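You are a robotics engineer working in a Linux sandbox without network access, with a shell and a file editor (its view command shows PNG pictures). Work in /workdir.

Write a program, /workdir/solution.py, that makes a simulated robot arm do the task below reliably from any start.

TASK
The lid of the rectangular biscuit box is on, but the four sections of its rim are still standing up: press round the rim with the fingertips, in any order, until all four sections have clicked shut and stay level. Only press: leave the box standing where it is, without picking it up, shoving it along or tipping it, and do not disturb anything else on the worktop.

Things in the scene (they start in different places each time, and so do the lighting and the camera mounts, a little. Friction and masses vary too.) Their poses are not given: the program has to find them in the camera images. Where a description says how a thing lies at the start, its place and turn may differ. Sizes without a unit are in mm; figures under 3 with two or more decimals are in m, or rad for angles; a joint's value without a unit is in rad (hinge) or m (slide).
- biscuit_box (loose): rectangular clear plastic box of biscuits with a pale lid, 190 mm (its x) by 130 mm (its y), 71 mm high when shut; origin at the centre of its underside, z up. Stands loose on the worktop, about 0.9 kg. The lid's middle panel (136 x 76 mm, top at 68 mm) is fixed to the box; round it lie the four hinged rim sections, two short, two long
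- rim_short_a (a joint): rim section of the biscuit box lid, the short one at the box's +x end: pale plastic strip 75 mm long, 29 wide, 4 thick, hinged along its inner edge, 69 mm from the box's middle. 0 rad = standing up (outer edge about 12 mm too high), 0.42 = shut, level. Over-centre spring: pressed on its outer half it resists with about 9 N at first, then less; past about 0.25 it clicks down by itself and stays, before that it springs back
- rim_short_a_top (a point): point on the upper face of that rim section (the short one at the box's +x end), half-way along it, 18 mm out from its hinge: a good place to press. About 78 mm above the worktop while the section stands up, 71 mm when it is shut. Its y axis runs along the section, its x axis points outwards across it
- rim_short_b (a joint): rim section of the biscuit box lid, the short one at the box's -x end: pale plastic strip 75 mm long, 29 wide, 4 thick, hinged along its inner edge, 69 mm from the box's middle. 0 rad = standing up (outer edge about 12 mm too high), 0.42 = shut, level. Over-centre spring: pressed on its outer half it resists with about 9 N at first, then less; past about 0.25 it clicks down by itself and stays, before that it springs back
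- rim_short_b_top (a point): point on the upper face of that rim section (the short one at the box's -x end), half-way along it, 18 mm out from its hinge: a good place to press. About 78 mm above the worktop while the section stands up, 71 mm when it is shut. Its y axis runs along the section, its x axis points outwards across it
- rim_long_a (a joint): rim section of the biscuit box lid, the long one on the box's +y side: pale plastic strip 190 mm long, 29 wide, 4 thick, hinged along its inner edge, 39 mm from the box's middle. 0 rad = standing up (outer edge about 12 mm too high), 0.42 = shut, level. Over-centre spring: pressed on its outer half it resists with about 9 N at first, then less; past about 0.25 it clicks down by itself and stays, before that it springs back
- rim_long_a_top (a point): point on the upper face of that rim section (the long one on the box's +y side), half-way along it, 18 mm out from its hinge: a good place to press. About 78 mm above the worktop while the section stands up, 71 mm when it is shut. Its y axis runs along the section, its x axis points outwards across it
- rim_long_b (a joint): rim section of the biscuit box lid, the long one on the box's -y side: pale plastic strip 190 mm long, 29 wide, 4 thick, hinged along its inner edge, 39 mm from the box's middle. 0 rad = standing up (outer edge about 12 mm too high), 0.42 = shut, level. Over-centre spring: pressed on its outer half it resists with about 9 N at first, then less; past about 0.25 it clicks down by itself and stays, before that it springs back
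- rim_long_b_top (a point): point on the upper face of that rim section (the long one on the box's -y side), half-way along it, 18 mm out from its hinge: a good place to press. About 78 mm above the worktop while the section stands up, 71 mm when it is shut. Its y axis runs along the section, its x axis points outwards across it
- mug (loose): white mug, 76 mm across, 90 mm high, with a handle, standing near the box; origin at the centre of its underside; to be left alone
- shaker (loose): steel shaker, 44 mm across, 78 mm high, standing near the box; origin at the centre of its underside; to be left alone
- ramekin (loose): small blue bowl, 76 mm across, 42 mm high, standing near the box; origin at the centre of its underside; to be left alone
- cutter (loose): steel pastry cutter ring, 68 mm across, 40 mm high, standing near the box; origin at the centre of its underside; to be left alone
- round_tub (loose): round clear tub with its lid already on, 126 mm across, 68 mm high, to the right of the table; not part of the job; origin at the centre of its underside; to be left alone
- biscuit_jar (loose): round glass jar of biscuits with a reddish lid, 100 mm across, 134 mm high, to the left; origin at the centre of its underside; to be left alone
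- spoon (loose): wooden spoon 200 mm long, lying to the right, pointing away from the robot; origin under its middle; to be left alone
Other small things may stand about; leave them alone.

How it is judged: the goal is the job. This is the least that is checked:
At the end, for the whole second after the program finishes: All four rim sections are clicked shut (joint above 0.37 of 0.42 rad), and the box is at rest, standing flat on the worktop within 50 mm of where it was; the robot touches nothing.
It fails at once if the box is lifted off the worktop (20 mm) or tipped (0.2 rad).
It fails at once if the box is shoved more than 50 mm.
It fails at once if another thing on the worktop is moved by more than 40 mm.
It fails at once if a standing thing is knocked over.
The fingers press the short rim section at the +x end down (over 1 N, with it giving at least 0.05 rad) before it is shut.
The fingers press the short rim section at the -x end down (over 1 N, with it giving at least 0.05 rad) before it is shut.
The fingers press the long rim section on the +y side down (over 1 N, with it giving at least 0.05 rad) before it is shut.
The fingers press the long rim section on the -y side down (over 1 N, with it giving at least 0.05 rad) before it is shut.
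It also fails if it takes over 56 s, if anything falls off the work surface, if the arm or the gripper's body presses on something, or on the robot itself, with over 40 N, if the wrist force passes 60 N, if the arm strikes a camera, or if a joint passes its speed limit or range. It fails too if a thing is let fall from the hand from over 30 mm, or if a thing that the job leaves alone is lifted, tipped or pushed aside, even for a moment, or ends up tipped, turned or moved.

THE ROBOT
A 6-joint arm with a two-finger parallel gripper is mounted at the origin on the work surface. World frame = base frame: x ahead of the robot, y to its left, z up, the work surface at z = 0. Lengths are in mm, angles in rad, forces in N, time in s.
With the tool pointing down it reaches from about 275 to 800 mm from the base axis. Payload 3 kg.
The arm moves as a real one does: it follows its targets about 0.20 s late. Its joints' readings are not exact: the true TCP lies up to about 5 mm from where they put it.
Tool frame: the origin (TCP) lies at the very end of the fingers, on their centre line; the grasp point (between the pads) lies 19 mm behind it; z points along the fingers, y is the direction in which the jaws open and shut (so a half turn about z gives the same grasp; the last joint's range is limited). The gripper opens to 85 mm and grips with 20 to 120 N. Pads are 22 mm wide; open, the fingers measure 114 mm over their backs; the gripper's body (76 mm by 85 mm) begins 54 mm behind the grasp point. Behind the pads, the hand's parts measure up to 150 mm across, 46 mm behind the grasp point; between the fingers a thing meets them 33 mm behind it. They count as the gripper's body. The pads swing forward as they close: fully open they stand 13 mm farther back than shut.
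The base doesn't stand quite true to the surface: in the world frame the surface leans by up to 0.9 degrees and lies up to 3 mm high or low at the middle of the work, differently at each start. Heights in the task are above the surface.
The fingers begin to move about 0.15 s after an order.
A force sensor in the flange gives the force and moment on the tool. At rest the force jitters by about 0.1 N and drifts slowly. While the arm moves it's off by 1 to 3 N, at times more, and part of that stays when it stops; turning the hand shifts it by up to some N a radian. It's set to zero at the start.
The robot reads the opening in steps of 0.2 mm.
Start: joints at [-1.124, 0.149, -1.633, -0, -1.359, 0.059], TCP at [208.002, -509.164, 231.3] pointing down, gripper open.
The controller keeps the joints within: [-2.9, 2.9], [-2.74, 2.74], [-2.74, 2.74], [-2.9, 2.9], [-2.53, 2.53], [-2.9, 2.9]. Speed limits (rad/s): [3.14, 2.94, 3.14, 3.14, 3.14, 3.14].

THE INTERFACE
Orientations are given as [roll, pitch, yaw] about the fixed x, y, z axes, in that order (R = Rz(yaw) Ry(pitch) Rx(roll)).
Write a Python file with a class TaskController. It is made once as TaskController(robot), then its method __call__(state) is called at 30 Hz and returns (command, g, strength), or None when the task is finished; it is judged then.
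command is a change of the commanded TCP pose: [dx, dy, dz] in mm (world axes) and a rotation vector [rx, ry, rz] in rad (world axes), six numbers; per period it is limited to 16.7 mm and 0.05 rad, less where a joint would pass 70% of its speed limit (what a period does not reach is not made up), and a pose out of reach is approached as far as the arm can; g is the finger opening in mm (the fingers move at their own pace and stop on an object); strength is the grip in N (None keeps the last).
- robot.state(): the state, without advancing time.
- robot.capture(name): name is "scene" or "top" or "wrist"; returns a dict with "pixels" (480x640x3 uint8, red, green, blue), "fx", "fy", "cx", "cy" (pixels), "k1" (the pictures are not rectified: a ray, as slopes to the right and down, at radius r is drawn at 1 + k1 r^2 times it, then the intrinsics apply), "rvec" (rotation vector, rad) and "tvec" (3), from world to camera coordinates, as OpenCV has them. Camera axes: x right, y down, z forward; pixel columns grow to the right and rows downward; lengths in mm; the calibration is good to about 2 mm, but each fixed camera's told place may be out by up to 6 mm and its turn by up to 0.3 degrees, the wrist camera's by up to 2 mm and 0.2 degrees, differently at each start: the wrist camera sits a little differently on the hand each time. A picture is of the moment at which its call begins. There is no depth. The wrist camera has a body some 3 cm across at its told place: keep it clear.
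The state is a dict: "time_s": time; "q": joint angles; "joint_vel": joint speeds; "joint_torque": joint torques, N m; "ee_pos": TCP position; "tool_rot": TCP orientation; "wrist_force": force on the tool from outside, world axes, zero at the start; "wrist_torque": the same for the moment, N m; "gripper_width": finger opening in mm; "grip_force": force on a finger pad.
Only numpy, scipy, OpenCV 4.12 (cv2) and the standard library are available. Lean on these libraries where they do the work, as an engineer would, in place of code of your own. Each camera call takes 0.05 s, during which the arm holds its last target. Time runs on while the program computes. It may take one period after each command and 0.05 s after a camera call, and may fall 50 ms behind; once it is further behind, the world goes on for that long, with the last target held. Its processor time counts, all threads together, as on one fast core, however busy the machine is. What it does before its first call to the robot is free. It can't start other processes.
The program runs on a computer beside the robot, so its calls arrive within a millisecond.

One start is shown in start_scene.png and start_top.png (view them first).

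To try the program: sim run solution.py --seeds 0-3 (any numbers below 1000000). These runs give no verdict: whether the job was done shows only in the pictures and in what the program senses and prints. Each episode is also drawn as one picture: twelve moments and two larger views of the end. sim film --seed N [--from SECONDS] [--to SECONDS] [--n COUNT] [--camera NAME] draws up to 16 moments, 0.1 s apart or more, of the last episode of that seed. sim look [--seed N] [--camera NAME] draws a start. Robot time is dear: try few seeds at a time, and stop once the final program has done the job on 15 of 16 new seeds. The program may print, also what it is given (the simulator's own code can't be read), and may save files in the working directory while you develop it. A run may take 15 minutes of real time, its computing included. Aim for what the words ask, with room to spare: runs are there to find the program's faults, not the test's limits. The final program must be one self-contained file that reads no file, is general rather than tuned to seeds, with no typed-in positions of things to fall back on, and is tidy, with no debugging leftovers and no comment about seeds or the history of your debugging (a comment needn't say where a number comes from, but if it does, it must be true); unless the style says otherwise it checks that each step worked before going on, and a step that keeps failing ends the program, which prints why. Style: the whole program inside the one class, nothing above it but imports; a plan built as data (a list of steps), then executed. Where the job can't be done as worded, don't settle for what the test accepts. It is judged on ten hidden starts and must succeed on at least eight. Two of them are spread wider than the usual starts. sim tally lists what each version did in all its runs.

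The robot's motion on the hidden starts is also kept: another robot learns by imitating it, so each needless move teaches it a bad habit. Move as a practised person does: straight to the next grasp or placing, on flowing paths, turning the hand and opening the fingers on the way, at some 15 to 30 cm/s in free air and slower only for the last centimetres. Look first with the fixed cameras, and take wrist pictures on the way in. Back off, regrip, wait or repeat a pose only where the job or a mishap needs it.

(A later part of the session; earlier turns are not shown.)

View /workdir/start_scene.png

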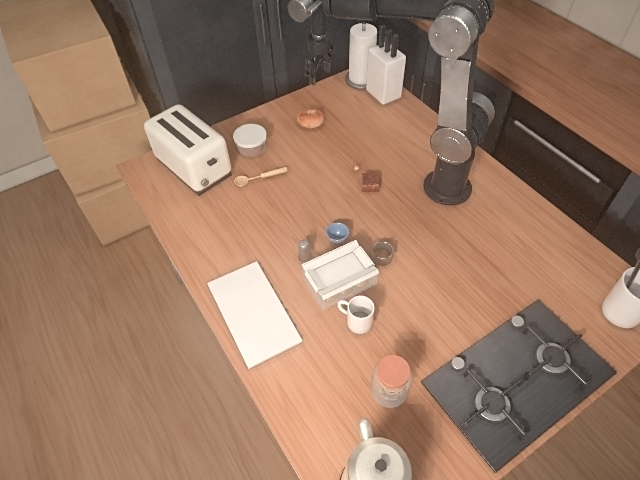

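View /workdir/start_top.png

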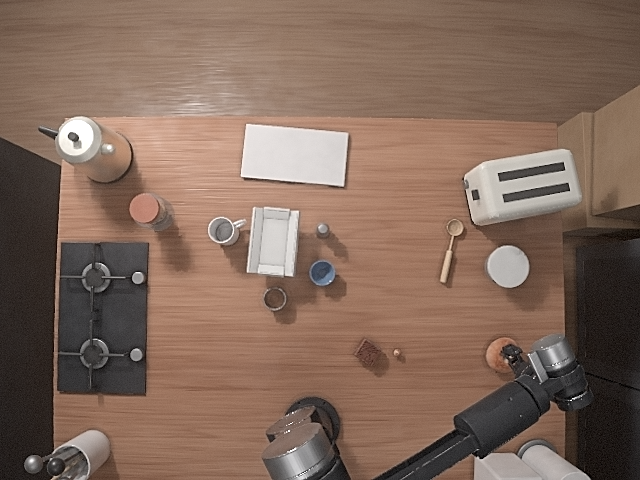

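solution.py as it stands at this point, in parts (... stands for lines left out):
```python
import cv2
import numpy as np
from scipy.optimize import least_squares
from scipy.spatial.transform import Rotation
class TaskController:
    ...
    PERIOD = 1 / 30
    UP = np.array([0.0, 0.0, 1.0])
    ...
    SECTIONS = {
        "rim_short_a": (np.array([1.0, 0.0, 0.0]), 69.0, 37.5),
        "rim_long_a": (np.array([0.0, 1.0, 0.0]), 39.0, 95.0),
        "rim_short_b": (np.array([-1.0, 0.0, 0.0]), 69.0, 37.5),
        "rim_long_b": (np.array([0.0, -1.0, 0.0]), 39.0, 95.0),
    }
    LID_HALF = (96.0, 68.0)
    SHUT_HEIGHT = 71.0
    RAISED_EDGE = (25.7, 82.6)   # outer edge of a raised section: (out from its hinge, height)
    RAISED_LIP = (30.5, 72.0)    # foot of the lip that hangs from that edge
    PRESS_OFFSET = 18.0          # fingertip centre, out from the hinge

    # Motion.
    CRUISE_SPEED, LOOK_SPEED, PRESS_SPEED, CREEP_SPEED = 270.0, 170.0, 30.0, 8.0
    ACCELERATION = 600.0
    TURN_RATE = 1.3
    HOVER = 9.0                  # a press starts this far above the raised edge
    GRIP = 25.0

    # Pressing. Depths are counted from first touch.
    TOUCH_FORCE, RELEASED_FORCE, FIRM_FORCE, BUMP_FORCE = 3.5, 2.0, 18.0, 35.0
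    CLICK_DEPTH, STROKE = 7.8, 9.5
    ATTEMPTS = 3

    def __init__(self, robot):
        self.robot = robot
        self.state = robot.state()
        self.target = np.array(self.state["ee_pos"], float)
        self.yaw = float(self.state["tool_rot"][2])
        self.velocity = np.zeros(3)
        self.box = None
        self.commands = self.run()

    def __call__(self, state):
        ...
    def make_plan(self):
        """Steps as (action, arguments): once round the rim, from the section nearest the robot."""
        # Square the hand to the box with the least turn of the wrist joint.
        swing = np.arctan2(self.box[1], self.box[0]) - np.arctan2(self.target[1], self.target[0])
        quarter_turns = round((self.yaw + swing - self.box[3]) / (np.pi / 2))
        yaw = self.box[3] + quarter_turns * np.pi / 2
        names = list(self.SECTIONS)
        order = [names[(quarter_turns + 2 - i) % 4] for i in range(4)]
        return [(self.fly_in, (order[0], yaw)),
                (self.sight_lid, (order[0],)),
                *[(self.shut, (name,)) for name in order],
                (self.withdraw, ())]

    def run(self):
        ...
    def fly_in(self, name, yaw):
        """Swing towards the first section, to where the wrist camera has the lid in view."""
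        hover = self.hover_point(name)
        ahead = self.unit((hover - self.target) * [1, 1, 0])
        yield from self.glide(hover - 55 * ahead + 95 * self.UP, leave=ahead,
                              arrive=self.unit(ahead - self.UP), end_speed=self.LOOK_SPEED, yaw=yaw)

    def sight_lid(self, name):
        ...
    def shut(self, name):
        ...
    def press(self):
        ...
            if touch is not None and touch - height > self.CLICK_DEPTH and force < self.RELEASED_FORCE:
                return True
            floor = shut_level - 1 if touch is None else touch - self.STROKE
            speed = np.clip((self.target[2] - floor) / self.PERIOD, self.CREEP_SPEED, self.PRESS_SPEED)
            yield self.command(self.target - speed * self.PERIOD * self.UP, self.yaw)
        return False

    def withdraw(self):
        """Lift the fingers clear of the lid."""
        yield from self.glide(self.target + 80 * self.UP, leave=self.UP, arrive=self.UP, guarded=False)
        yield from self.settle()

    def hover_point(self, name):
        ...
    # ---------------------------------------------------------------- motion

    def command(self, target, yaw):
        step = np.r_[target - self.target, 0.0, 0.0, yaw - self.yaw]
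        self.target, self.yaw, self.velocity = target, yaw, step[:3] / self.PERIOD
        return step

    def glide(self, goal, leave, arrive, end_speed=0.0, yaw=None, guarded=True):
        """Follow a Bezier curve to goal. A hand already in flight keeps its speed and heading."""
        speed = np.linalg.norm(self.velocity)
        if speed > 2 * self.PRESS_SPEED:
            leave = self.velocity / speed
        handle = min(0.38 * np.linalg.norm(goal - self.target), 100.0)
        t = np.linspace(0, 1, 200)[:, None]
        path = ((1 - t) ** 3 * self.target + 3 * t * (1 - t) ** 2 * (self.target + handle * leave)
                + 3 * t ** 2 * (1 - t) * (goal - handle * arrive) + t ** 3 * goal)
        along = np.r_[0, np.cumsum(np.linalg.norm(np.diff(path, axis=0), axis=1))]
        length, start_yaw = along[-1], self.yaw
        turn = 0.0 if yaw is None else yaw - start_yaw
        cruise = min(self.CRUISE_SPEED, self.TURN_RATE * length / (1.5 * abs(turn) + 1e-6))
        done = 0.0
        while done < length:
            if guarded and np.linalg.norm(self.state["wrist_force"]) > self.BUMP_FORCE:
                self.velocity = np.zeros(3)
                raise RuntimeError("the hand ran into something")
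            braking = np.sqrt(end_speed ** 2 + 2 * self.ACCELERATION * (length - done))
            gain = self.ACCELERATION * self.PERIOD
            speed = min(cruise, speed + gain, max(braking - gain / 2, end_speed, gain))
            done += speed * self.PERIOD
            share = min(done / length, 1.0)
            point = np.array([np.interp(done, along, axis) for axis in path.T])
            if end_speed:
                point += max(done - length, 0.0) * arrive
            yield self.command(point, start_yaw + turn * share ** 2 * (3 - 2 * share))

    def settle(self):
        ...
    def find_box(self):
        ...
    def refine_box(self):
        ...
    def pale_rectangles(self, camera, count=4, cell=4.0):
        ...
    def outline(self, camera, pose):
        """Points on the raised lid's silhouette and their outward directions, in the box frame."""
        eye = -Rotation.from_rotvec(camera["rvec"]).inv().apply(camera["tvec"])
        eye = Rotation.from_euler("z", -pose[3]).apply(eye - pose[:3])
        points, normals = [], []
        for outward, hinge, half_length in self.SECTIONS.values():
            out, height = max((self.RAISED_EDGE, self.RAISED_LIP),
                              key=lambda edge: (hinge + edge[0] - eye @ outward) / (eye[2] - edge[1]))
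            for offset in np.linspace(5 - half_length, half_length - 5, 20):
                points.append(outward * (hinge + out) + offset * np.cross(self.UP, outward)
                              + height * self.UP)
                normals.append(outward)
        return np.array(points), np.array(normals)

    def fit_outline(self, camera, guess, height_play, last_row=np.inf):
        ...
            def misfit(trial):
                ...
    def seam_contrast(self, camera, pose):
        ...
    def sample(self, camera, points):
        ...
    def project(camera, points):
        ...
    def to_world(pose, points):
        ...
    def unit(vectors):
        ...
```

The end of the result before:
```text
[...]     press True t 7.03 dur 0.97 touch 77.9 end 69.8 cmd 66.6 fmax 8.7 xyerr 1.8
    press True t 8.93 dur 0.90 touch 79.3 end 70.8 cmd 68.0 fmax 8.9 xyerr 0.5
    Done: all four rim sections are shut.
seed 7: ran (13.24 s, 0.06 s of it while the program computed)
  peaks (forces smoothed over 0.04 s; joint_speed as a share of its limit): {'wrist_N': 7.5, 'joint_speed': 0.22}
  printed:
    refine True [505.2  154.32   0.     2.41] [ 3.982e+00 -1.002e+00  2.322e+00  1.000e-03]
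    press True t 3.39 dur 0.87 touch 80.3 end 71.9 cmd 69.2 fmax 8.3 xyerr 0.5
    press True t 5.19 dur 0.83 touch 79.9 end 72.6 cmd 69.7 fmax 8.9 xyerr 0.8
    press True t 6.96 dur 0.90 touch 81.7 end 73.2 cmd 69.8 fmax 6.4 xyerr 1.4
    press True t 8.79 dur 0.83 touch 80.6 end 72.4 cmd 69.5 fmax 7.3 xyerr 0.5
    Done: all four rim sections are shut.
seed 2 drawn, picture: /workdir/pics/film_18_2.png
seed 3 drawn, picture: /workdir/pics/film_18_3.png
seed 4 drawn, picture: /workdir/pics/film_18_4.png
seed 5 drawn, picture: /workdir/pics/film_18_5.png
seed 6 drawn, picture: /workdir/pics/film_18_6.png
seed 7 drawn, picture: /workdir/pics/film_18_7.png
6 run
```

```bash
cd /workdir; cat > t2.py <<'E'
from solution import *
import glob,pickle,time
np.set_printoptions(precision=2,suppress=True,linewidth=170,threshold=99999)
T=TaskController.__new__(TaskController)
O=[];E=[]
for f in sorted(glob.glob('data/r_*')):
    d=pickle.load(open(f,'rb'));c=d['pics'][1];b=d['boxes'][0][0]
    p,s=T.fit_outline(c,b,4,last_row=293)
    im=c['pixels'][...,::-1].copy()
    for q in T.project(c,T.to_world(p,T.outline(c,p)[0])):cv2.circle(im,tuple(np.round(q).astype(int)),1,(0,0,255),-1)
    O.append(im[:400]);E.append(d['pics'][-1]['pixels'][:400,:,::-1])
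    T.RAISED_EDGE=(29,71);T.RAISED_LIP=(29,60)
    p2,s2=T.fit_outline(d['pics'][-1],p,10,last_row=293);del T.RAISED_EDGE,T.RAISED_LIP
    print(f,s,s2,Rotation.from_euler('z',-p[3]).apply((p-p2)[:3]),np.degrees(p[3]-p2[3]),p2[2])
cv2.imwrite('m.png',np.vstack([np.hstack(O[:3]),np.hstack(E[:3]),np.hstack(O[3:6]),np.hstack(E[3:6])]))
print(d['log'][90:175,:10])
E
python3 t2.py
```

View /workdir/m.png

```text
data/r_503_169.pkl 1.0 1.0 [-2.5   1.05 -0.25] 0.5325808847822384 -0.7183384420607152
data/r_509_153.pkl 1.0 1.0 [-2.62  2.95 -0.1 ] 0.27795458425284136 2.421964645209998
data/r_523_36.pkl 0.9625 1.0 [-1.84 -1.09  1.39] 0.4550188282625491 -2.8888759766548615
data/r_531_-101.pkl 1.0 1.0 [ 0.7  -2.04  1.84] 0.06469178832500493 -1.8255573945758246
data/r_599_77.pkl 0.8571428571428571 1.0 [ 0.22 -2.99  2.02] -0.45948103601834034 -0.7604617276966226
data/r_644_-15.pkl 1.0 1.0 [-5.09 -1.65  0.95] 0.0781558828172527 0.6498196191370449
[[  3.17 589.1   -0.85  94.97 583.78  -5.09 119.52  -2.33   1.12   0.05]
 [  3.2  589.11  -0.84  93.47 585.13  -3.91 114.63  -1.93   1.26   0.79]
 [  3.23 589.11  -0.84  92.47 586.37  -3.04 110.37  -2.05   0.84   0.3 ]
 [  3.27 589.11  -0.84  91.47 587.46  -2.42 106.75  -3.01  -0.64   0.11]
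 [  3.3  589.11  -0.84  90.47 588.4   -1.98 103.75  -2.7   -0.36  -0.38]
 [  3.33 589.11  -0.84  89.47 589.19  -1.69 101.35  -2.47  -0.01   0.07]
 [  3.37 589.11  -0.84  88.47 589.86  -1.5   99.44  -2.96   0.36   0.32]
 [  3.4  589.11  -0.84  87.47 590.46  -1.37  97.92  -2.98   0.25   0.34]
 [  3.43 589.11  -0.84  86.47 591.02  -1.28  96.67  -2.77   0.1    0.45]
 [  3.47 589.11  -0.84  85.47 591.54  -1.22  95.62  -2.48  -0.18   0.35]
 [  3.5  589.11  -0.84  84.47 591.99  -1.16  94.64  -2.07  -0.17   0.54]
 [  3.53 589.11  -0.84  83.47 592.1   -1.14  93.45  -2.65  -0.63  -0.05]
 [  3.57 589.11  -0.84  82.47 591.91  -1.13  92.09  -2.73  -0.81  -0.02]
 [  3.6  589.11  -0.84  81.47 591.55  -1.13  90.63  -2.58  -0.33   0.37]
 [  3.63 589.11  -0.84  80.47 591.12  -1.13  89.13  -3.06  -0.56   0.39]
 [  3.67 589.11  -0.84  79.47 590.73  -1.13  87.68  -3.42  -0.38  -0.31]
 [  3.7  589.11  -0.84  78.47 590.42  -1.14  86.3   -3.1    0.07  -0.11]
 [  3.73 589.11  -0.84  77.47 590.17  -1.13  84.99  -2.47  -0.25   0.17]
 [  3.77 589.11  -0.84  76.47 590.    -1.12  83.76  -3.05  -0.52   0.53]
 [  3.8  589.11  -0.84  75.47 589.87  -1.11  82.58  -2.7    0.09   0.23]
 [  3.83 589.11  -0.84  74.47 589.79  -1.11  81.51  -4.01  -0.14   6.9 ]
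 [  3.87 589.11  -0.84  73.47 589.62  -1.07  80.6   -5.36   0.72   6.58]
 [  3.9  589.11  -0.84  72.47 589.45  -1.04  79.74  -5.31   1.07   6.87]
 [  3.93 589.11  -0.84  72.01 589.39  -1.01  78.81  -4.64   0.86   5.48]
 [  3.97 589.11  -0.84  71.74 589.41  -1.    77.8   -4.92   1.11   4.78]
 [  4.   589.11  -0.84  71.48 589.43  -1.    76.74  -4.75   0.48   3.9 ]
 [  4.03 589.11  -0.84  71.21 589.45  -1.    75.72  -4.12  -0.21   2.37]
 [  4.07 589.11  -0.84  70.94 589.47  -1.    74.75  -3.56  -0.19   1.27]
 [  4.1  589.11  -0.84  70.68 589.48  -1.    73.88  -2.64  -0.47   0.06]
 [  4.13 589.11  -0.84  70.41 589.47  -1.01  73.16  -2.59  -0.2    0.04]
 [  4.17 589.12  -0.82  71.34 589.41  -1.01  72.59  -2.7   -0.11   0.02]
 [  4.2  589.21  -0.75  72.94 589.32  -1.01  72.14  -2.15  -0.05  -0.01]
 [  4.23 589.47  -0.51  75.18 589.24  -1.02  71.84  -2.25  -0.24   0.06]
 [  4.27 590.03   0.    78.01 589.21  -1.02  71.76  -2.52  -0.27   0.31]
 [  4.3  591.03   0.92  81.34 589.22  -1.01  71.77  -2.59  -0.1    0.23]
 [  4.33 592.59   2.34  85.04 589.22  -1.02  71.78  -2.38  -0.41   0.52]
 [  4.37 594.8    4.36  88.96 589.21  -1.    71.77  -2.09  -0.53  -0.15]
 [  4.4  597.69   7.01  92.95 588.65  -0.69  71.79  -2.19   0.35  -0.38]
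 [  4.43 601.28  10.29  96.9  587.75  -0.14  72.37  -3.05  -0.07  -0.51]
 [  4.47 605.55  14.19 100.71 587.47   0.76  74.08  -3.64  -0.82  -1.41]
 [  4.5  610.5   18.72 104.29 588.47   2.11  77.1   -3.6   -1.52  -1.26]
 [  4.53 616.11  23.84 107.55 590.93   3.98  81.37  -4.81  -0.84  -1.14]
 [  4.57 622.36  29.55 110.38 594.67   6.39  86.76  -3.24  -1.22  -0.08]
 [  4.6  628.81  35.45 112.53 599.27   9.36  92.65  -3.6   -1.48   0.66]
 [  4.63 635.2   41.3  113.89 604.26  12.86  98.18  -3.79  -0.79   1.32]
 [  4.67 641.18  46.76 114.43 609.47  16.88 102.98  -3.27  -1.56   1.98]
 [  4.7  646.67  51.77 114.19 614.87  21.34 106.98  -3.51  -0.91   1.94]
 [  4.73 651.61  56.29 113.19 620.43  26.16 110.15  -3.35  -0.04   1.45]
 [  4.77 655.93  60.24 111.45 626.12  31.19 112.55  -2.24  -1.54   1.19]
 [  4.8  659.51  63.52 109.   631.79  36.31 114.18  -1.65  -0.11   1.11]
 [  4.83 662.24  66.01 105.99 637.33  41.34 115.07  -1.46  -0.19   0.48]
 [  4.87 664.08  67.69 102.73 642.57  46.18 115.22  -1.5   -0.26   0.6 ]
 [  4.9  665.13  68.66  99.6  647.38  50.69 114.64  -1.97   1.03  -0.27]
 [  4.93 665.64  69.12  96.91 651.66  54.76 113.37  -1.55   0.52   1.23]
 [  4.97 665.83  69.3   94.82 655.3   58.29 111.48  -1.84   0.02   0.7 ]
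 [  5.   665.88  69.33  93.38 658.11  61.21 109.12  -1.37   0.56   0.51]
 [  5.03 665.88  69.34  92.38 659.91  63.46 106.41  -1.71   0.43   0.8 ]
 [  5.07 665.88  69.34  91.38 660.88  65.1  103.55  -2.04  -0.14   0.24]
 [  5.1  665.88  69.34  90.38 661.23  66.22 100.78  -1.42  -0.74  -0.46]
 [  5.13 665.88  69.34  89.38 661.27  66.95  98.3   -1.91  -0.39  -1.03]
 [  5.17 665.88  69.34  88.38 661.57  67.45  96.21  -2.66  -0.15  -0.46]
 [  5.2  665.88  69.34  87.38 662.19  67.83  94.51  -3.1   -0.33  -0.33]
 [  5.23 665.88  69.34  86.38 662.92  68.11  93.14  -2.91  -0.23  -0.69]
 [  5.27 665.88  69.34  85.38 663.56  68.3   92.02  -2.95  -0.44  -0.47]
 [  5.3  665.88  69.34  84.38 664.06  68.43  91.03  -2.7    0.03  -0.18]
 [  5.33 665.88  69.34  83.38 664.43  68.52  90.11  -3.17   0.12  -0.24]
 [  5.37 665.88  69.34  82.38 664.78  68.59  89.22  -2.53  -0.31   0.08]
 [  5.4  665.88  69.34  81.38 665.14  68.66  88.36  -2.58  -0.33   0.23]
 [  5.43 665.88  69.34  80.38 665.51  68.74  87.51  -2.36  -0.05   0.13]
 [  5.47 665.88  69.34  79.38 665.86  68.82  86.65  -2.17  -0.13   0.64]
 [  5.5  665.88  69.34  78.38 666.22  68.89  85.81  -2.39  -0.29   0.85]
 [  5.53 665.88  69.34  77.38 666.55  68.97  84.97  -2.85  -0.02   0.82]
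 [  5.57 665.88  69.34  76.38 666.87  69.05  84.14  -2.36  -1.03   0.49]
 [  5.6  665.88  69.34  75.38 667.2   69.12  83.32  -2.82  -0.48   0.32]
 [  5.63 665.88  69.34  74.38 667.51  69.2   82.51  -2.03   0.19   0.5 ]
 [  5.67 665.88  69.34  73.38 667.83  69.27  81.72  -2.46  -0.24   0.7 ]
 [  5.7  665.88  69.34  72.38 668.15  69.34  80.93  -2.95   0.29   0.4 ]
 [  5.73 665.88  69.34  71.6  668.45  69.41  80.16  -3.37   0.23   1.56]
 [  5.77 665.88  69.34  71.33 668.69  69.52  79.55  -5.21   1.5    8.31]
 [  5.8  665.88  69.34  70.33 668.85  69.7   78.93  -4.72   2.51   7.56]
 [  5.83 665.88  69.34  70.05 669.04  69.88  78.21  -3.84   3.05   7.13]
 [  5.87 665.88  69.34  69.79 669.21  70.02  77.43  -3.05   2.87   5.82]
 [  5.9  665.88  69.34  69.52 669.26  70.08  76.59  -2.43   3.11   4.73]
 [  5.93 665.88  69.34  69.25 669.24  70.07  75.75  -2.1    1.65   4.36]
 [  5.97 665.88  69.34  68.99 669.11  70.02  74.92  -1.55   1.52   2.94]]
```

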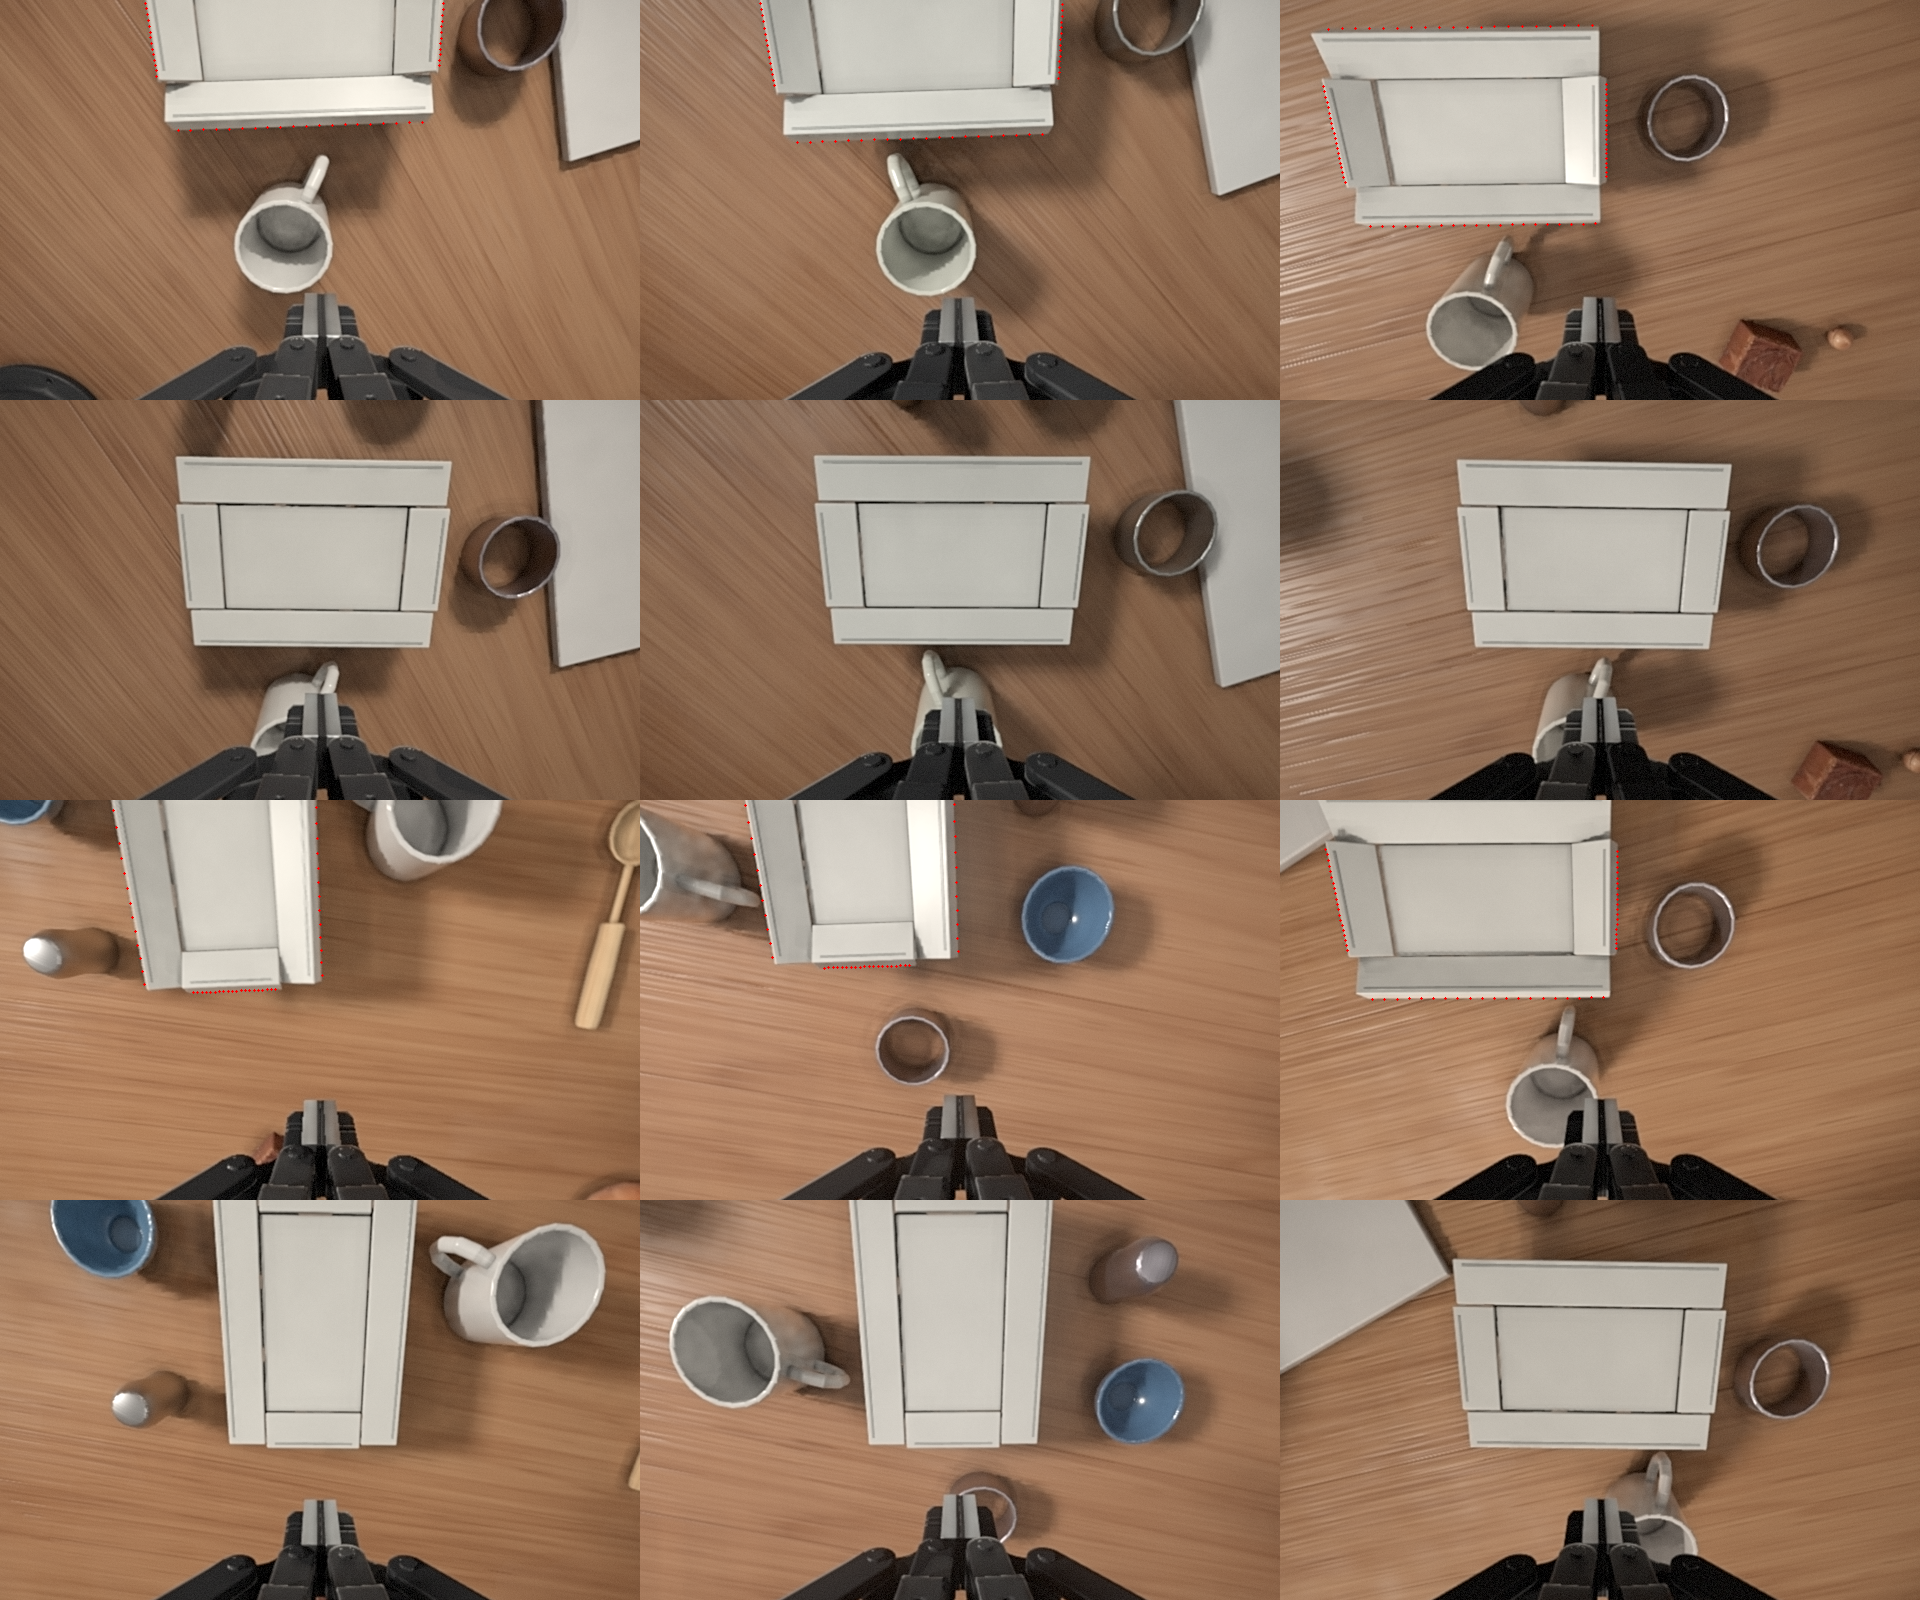

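```bash
cd /workdir; python3 - <<'E'
s=open('solution.py').read()
def rep(a,b):
    global s
    assert s.count(a)==1,a
    s=s.replace(a,b)
def between(a,b,new):
    global s
    i=s.index(a);j=s.index(b);s=s[:i]+new+s[j:]
rep("270.0, 170.0,","270.0, 150.0,")
rep("    SHUT_HEIGHT = 71.0\n","    SHUT_HEIGHT = 71.0\n    SHUT_EDGE = (29.0, 71.0)     # outer edge of a shut section: (out from its hinge, height)\n")
rep("# outer edge of a raised section: (out from its hinge, height)","# the same edge while the section stands up")
rep("# foot of the lip that hangs from that edge","# foot of the lip that hangs from the raised edge")
rep("        self.box = None\n","        self.box = None\n        self.shut_sections = set()\n")
rep("(self.sight_lid, (order[0],)),","(self.sight_lid, ()),")
between("        yield from self.glide(hover - 55","    def withdraw",'''        yield from self.glide(hover - 25 * ahead + 85 * self.UP, leave=ahead,
                              arrive=self.unit(ahead - 1.5 * self.UP),
                              end_speed=self.LOOK_SPEED, yaw=yaw)

    def sight_lid(self):
        """Sharpen the box pose in passing; only if that fails, look from a standstill."""
        if not self.refine_box():
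            yield from self.look_again()

    def look_again(self):
        """Rise to where the wrist camera sees the whole lid and measure the box pose afresh."""
        tool_x = np.array([np.cos(self.yaw), np.sin(self.yaw), 0.0])
        for height in (210.0, 260.0):
            view = self.box[:3] - 45 * tool_x + height * self.UP
            yield from self.glide(view, leave=self.UP, arrive=self.UP)
            yield from self.settle()
            if self.refine_box():
                return
        raise RuntimeError("the wrist camera cannot make out the lid")

    def shut(self, name):
        """Hop to a section and press it; look again and repeat if it does not click."""
        for attempt in range(self.ATTEMPTS):
            if attempt:
                print(f"{name} did not click; trying again")
                yield from self.look_again()
            yield from self.glide(self.hover_point(name), leave=self.UP, arrive=-self.UP,
                                  end_speed=self.PRESS_SPEED)
            outcome = yield from self.press()
            # Solid at lid level means already shut, but only once the aim has been checked.
            if outcome == "clicked" or (outcome == "solid" and attempt):
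                self.shut_sections.add(name)
                return
        raise RuntimeError(f"{name} does not click shut")

    def press(self):
        """Push straight down through the click, stopping short of the section's hard stop.

        Returns "clicked", "solid" (no give, at the level of a shut lid) or "missed".
        """
        shut_level = self.box[2] + self.SHUT_HEIGHT
        idle_force, touch = [], None
        while self.target[2] > shut_level - 10:
            height, force = self.state["ee_pos"][2], self.state["wrist_force"][2]
            if touch is None:
                idle_force.append(force)
            force -= np.median(idle_force)
            if touch is None and force > self.TOUCH_FORCE:
                touch = height
            depth = 0.0 if touch is None else touch - height
            if depth > self.CLICK_DEPTH and force < self.RELEASED_FORCE:
                return "clicked"
            if force > self.FIRM_FORCE:
                if height > shut_level + 4:
                    return "missed"
                return "clicked" if depth > self.LEAST_TRAVEL else "solid"
            # The arm lags its target, so the target slows to a creep at the expected bottom.
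            bottom = shut_level - 1 if touch is None else max(touch - self.STROKE, shut_level - 2)
            speed = np.clip((self.target[2] - bottom) / self.PERIOD, self.CREEP_SPEED, self.PRESS_SPEED)
            yield self.command(self.target - speed * self.PERIOD * self.UP, self.yaw)
        return "missed"

''')
rep("CLICK_DEPTH, STROKE = 7.8, 9.5","LEAST_TRAVEL, CLICK_DEPTH, STROKE = 5.0, 7.8, 9.5")
rep(", guarded=False)",")");rep(", guarded=True)",")")
rep('''        speed = np.linalg.norm(self.velocity)
        if speed > 2 * self.PRESS_SPEED:
            leave = self.velocity / speed
''','''        speed, cruise = np.linalg.norm(self.velocity), self.CRUISE_SPEED
        if speed > 2 * self.PRESS_SPEED:
            leave, cruise = self.velocity / speed, speed
''')
rep("self.target), 100.0)","self.target), 80.0)")
rep("cruise = min(self.CRUISE_SPEED, self","cruise = min(cruise, self")
rep('''            if guarded and np.linalg.norm(self.state["wrist_force"]) > self.BUMP_FORCE:
                self.velocity = np.zeros(3)
                raise RuntimeError("the hand ran into something")
''','')
rep('''arrive
            yield self.command(point''','''arrive
            lifting = point[2] > self.target[2] or goal[2] > self.target[2] + 20
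            if not lifting and np.linalg.norm(self.state["wrist_force"]) > self.BUMP_FORCE:
                self.velocity = np.zeros(3)
                raise RuntimeError("the hand ran into something")
            yield self.command(point''')
rep(" or goal[2] > self.target[2] + 20","")
rep("lifting = point[2] > self.target[2]","lifting = point[2] >= self.target[2]")
rep("raised lid's silhouette","lid's silhouette")
rep('''        for outward, hinge, half_length in self.SECTIONS.values():
            out, height = max((self.RAISED_EDGE, self.RAISED_LIP),
                              key=lambda edge: (hinge + edge[0] - eye @ outward) / (eye[2] - edge[1]))
''','''        for name, (outward, hinge, half_length) in self.SECTIONS.items():
            edges = [self.SHUT_EDGE] if name in self.shut_sections else [self.RAISED_EDGE, self.RAISED_LIP]
            out, height = max(edges, key=lambda e: (hinge + e[0] - eye @ outward) / (eye[2] - e[1]))
''')
open('solution.py','w').write(s)
E
sed -i 's/^T=TaskController.__new__(TaskController)/&;T.shut_sections=set()/' t.py t2.py; sed -i '$d' t2.py
sed -i 's/s.robot.capture(.wrist.)$/&/' tail.py
mkdir -p old; mv data/r_* old; cat solution.py tail.py > dev.py; sim run dev.py --seeds 8-13; python3 t2.py
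cat solution.py tail.py > fault.py; cat >> fault.py <<'E'
    def sight_lid(s):
        yield from super().sight_lid()
        s.box[:2]+=19*np.array([np.cos(s.yaw),np.sin(s.yaw)])
E
sed -i 's#data/r_#data/f_#' fault.py; sim run fault.py --seeds 2-3
```

View /workdir/m.png

```text
seed 8: ran (14.4 s, 0.08 s of it while the program computed)
  peaks (forces smoothed over 0.04 s; joint_speed as a share of its limit): {'wrist_N': 8.27, 'joint_speed': 0.29}
  printed:
    refine True [4.3154e+02 2.7746e+02 1.0000e-02 2.1000e-01] [ 1.409  2.194  1.48  -0.008]
    press clicked t 3.98 dur 0.90 touch 79.1 end 70.7 cmd 68.0 fmax 9.7 xyerr 0.3
    press clicked t 5.82 dur 1.00 touch 78.5 end 70.2 cmd 66.6 fmax 7.3 xyerr 2.6
    press clicked t 7.75 dur 1.10 touch 77.7 end 68.6 cmd 66.3 fmax 8.5 xyerr 2.9
    press clicked t 9.78 dur 0.93 touch 78.0 end 69.7 cmd 67.1 fmax 8.8 xyerr 0.4
    Done: all four rim sections are shut.
seed 9: ran (13.22 s, 0.07 s of it while the program computed)
  peaks (forces smoothed over 0.04 s; joint_speed as a share of its limit): {'wrist_N': 8.13, 'joint_speed': 0.18}
  printed:
    refine True [ 6.139e+02 -5.295e+01  1.000e-02  1.280e+00] [-4.072e+00 -6.965e+00 -2.420e+00 -1.000e-03]
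    press clicked t 3.27 dur 0.83 touch 81.1 end 72.8 cmd 70.0 fmax 7.5 xyerr 0.4
    press clicked t 5.04 dur 0.97 touch 79.3 end 71.3 cmd 67.4 fmax 7.3 xyerr 2.3
    press clicked t 6.94 dur 0.93 touch 79.7 end 71.4 cmd 68.0 fmax 8.4 xyerr 2.8
    press clicked t 8.81 dur 0.80 touch 81.5 end 73.6 cmd 70.4 fmax 6.7 xyerr 0.6
    Done: all four rim sections are shut.
seed 10: ran (12.47 s, 0.08 s of it while the program computed)
  peaks (forces smoothed over 0.04 s; joint_speed as a share of its limit): {'wrist_N': 9.33, 'joint_speed': 0.18}
  printed:
    refine True [ 5.3993e+02 -1.8001e+02  1.0000e-02  1.3800e+00] [ 2.149 -2.938 -1.744 -0.003]
    press clicked t 2.75 dur 0.73 touch 82.5 end 74.7 cmd 71.6 fmax 9.4 xyerr 0.4
    press clicked t 4.42 dur 0.87 touch 82.3 end 74.5 cmd 70.4 fmax 7.2 xyerr 2.6
    press clicked t 6.22 dur 0.87 touch 81.1 end 73.2 cmd 69.6 fmax 5.8 xyerr 2.2
    press clicked t 8.02 dur 0.83 touch 80.7 end 72.3 cmd 69.6 fmax 8.8 xyerr 0.4
    Done: all four rim sections are shut.
seed 11: ran (13.03 s, 0.08 s of it while the program computed)
  peaks (forces smoothed over 0.04 s; joint_speed as a share of its limit): {'wrist_N': 8.86, 'joint_speed': 0.22}
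  printed:
    refine True [ 5.2530e+02 -1.0772e+02  1.0000e-02  6.8000e-01] [ 7.303 -1.621 -3.188 -0.01 ]
    press clicked t 3.08 dur 0.87 touch 80.2 end 71.7 cmd 69.1 fmax 9.6 xyerr 0.4
    press clicked t 4.88 dur 0.93 touch 80.6 end 72.6 cmd 68.7 fmax 6.5 xyerr 1.4
    press clicked t 6.75 dur 0.87 touch 79.6 end 71.1 cmd 68.5 fmax 8.3 xyerr 0.5
    press clicked t 8.55 dur 0.83 touch 80.4 end 72.4 cmd 69.3 fmax 8.6 xyerr 0.8
    Done: all four rim sections are shut.
seed 12: ran (13.92 s, 0.07 s of it while the program computed)
  peaks (forces smoothed over 0.04 s; joint_speed as a share of its limit): {'wrist_N': 7.72, 'joint_speed': 0.24}
  printed:
    refine True [628.23  41.26   0.     2.87] [ 4.670e-01 -7.223e+00  2.786e+00 -6.000e-03]
    press clicked t 3.53 dur 0.97 touch 77.2 end 69.1 cmd 66.9 fmax 8.3 xyerr 0.3
    press clicked t 5.43 dur 1.07 touch 77.7 end 69.6 cmd 66.3 fmax 7.7 xyerr 2.5
    press clicked t 7.43 dur 1.00 touch 79.1 end 70.7 cmd 67.2 fmax 7.0 xyerr 2.8
    press clicked t 9.37 dur 0.90 touch 78.9 end 70.9 cmd 67.8 fmax 7.3 xyerr 0.7
    Done: all four rim sections are shut.
seed 13: ran (13.65 s, 0.07 s of it while the program computed)
  peaks (forces smoothed over 0.04 s; joint_speed as a share of its limit): {'wrist_N': 13.76, 'joint_speed': 0.22}
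  printed:
    refine True [5.3068e+02 1.9880e+02 1.0000e-02 2.4500e+00] [-9.08e-01 -4.90e+00 -1.80e-01  1.00e-03]
    press clicked t 3.77 dur 0.80 touch 81.6 end 73.3 cmd 70.5 fmax 8.3 xyerr 0.4
    press clicked t 5.50 dur 0.87 touch 80.0 end 71.5 cmd 68.9 fmax 9.5 xyerr 0.8
    press clicked t 7.30 dur 0.93 touch 80.6 end 72.3 cmd 68.7 fmax 6.2 xyerr 1.3
    press clicked t 9.17 dur 0.87 touch 79.7 end 71.4 cmd 68.6 fmax 8.3 xyerr 0.5
    Done: all four rim sections are shut.
seed 8 drawn, picture: /workdir/pics/film_24_8.png
seed 9 drawn, picture: /workdir/pics/film_24_9.png
seed 10 drawn, picture: /workdir/pics/film_24_10.png
seed 11 drawn, picture: /workdir/pics/film_24_11.png
seed 12 drawn, picture: /workdir/pics/film_24_12.png
seed 13 drawn, picture: /workdir/pics/film_24_13.png
6 run
data/r_433_280.pkl 1.0 1.0 [ 3.06 -0.48  1.44] 0.0397596013229201 0.047229256157259564
data/r_530_194.pkl 1.0 1.0 [-1.54  0.78 -0.66] 0.12992041851451547 0.48633397523083677
data/r_533_-109.pkl 0.875 1.0 [1.32 1.67 1.13] 0.37237961773658024 -4.310325377721108
data/r_542_-183.pkl 0.9577464788732394 1.0 [-1.13  1.32  0.2 ] 0.211598745689526 -1.9358660580480107
data/r_610_-60.pkl 1.0 1.0 [ 0.14 -1.67  0.17] 0.5041570675501538 -2.5845786933148083
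data/r_629_34.pkl 0.96 1.0 [-1.27  1.1   0.65] -0.013285579667984866 2.135603910582261
seed 2: ran (17.38 s, 0.07 s of it while the program computed)
  peaks (forces smoothed over 0.04 s; joint_speed as a share of its limit): {'wrist_N': 25.94, 'joint_speed': 0.22}
  printed:
    refine True [ 5.3697e+02 -9.5090e+01  0.0000e+00  1.8000e-01] [-6.073 -5.556 -0.211 -0.008]
    press solid t 2.83 dur 1.07 touch 70.3 end 69.9 cmd 66.8 fmax 18.7 xyerr 0.2
    rim_short_b did not click; trying again
    refine False [ 5.4959e+02 -9.7260e+01 -2.1000e-01  1.7000e-01] [0. 0. 0. 0.]
    refine True [ 5.4959e+02 -9.7260e+01 -2.1000e-01  1.7000e-01] [-1.9801e+01 -2.6550e+00 -4.9400e-01 -3.0000e-03]
    press clicked t 7.17 dur 0.90 touch 78.9 end 70.5 cmd 67.8 fmax 7.9 xyerr 0.4
    press clicked t 9.00 dur 0.97 touch 78.8 end 70.3 cmd 67.1 fmax 9.5 xyerr 3.3
    press clicked t 10.90 dur 0.97 touch 79.1 end 70.4 cmd 67.4 fmax 5.5 xyerr 2.0
    press clicked t 12.80 dur 0.93 touch 77.7 end 69.6 cmd 67.1 fmax 7.8 xyerr 0.5
    Done: all four rim sections are shut.
seed 3: ran (16.57 s, 0.07 s of it while the program computed)
  peaks (forces smoothed over 0.04 s; joint_speed as a share of its limit): {'wrist_N': 25.68, 'joint_speed': 0.21}
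  printed:
    refine True [519.91  34.85   0.     1.32] [ 2.853  1.582 -2.335 -0.008]
    press solid t 3.41 dur 1.00 touch 71.1 end 70.8 cmd 67.6 fmax 18.8 xyerr 0.3
    rim_long_a did not click; trying again
    refine True [541.17  31.75  -2.33   1.31] [-1.8197e+01  5.5730e+00 -1.2180e+00  2.0000e-03]
    press clicked t 6.66 dur 0.87 touch 80.3 end 71.9 cmd 69.2 fmax 7.6 xyerr 0.4
    press clicked t 8.46 dur 0.90 touch 81.7 end 73.7 cmd 69.8 fmax 6.7 xyerr 1.4
    press clicked t 10.29 dur 0.83 touch 81.1 end 73.3 cmd 69.9 fmax 9.0 xyerr 2.6
    press clicked t 12.06 dur 0.87 touch 79.7 end 71.4 cmd 68.6 fmax 8.0 xyerr 0.4
    Done: all four rim sections are shut.
seed 2 drawn, picture: /workdir/pics/film_26_2.png
seed 3 drawn, picture: /workdir/pics/film_26_3.png
2 run
```

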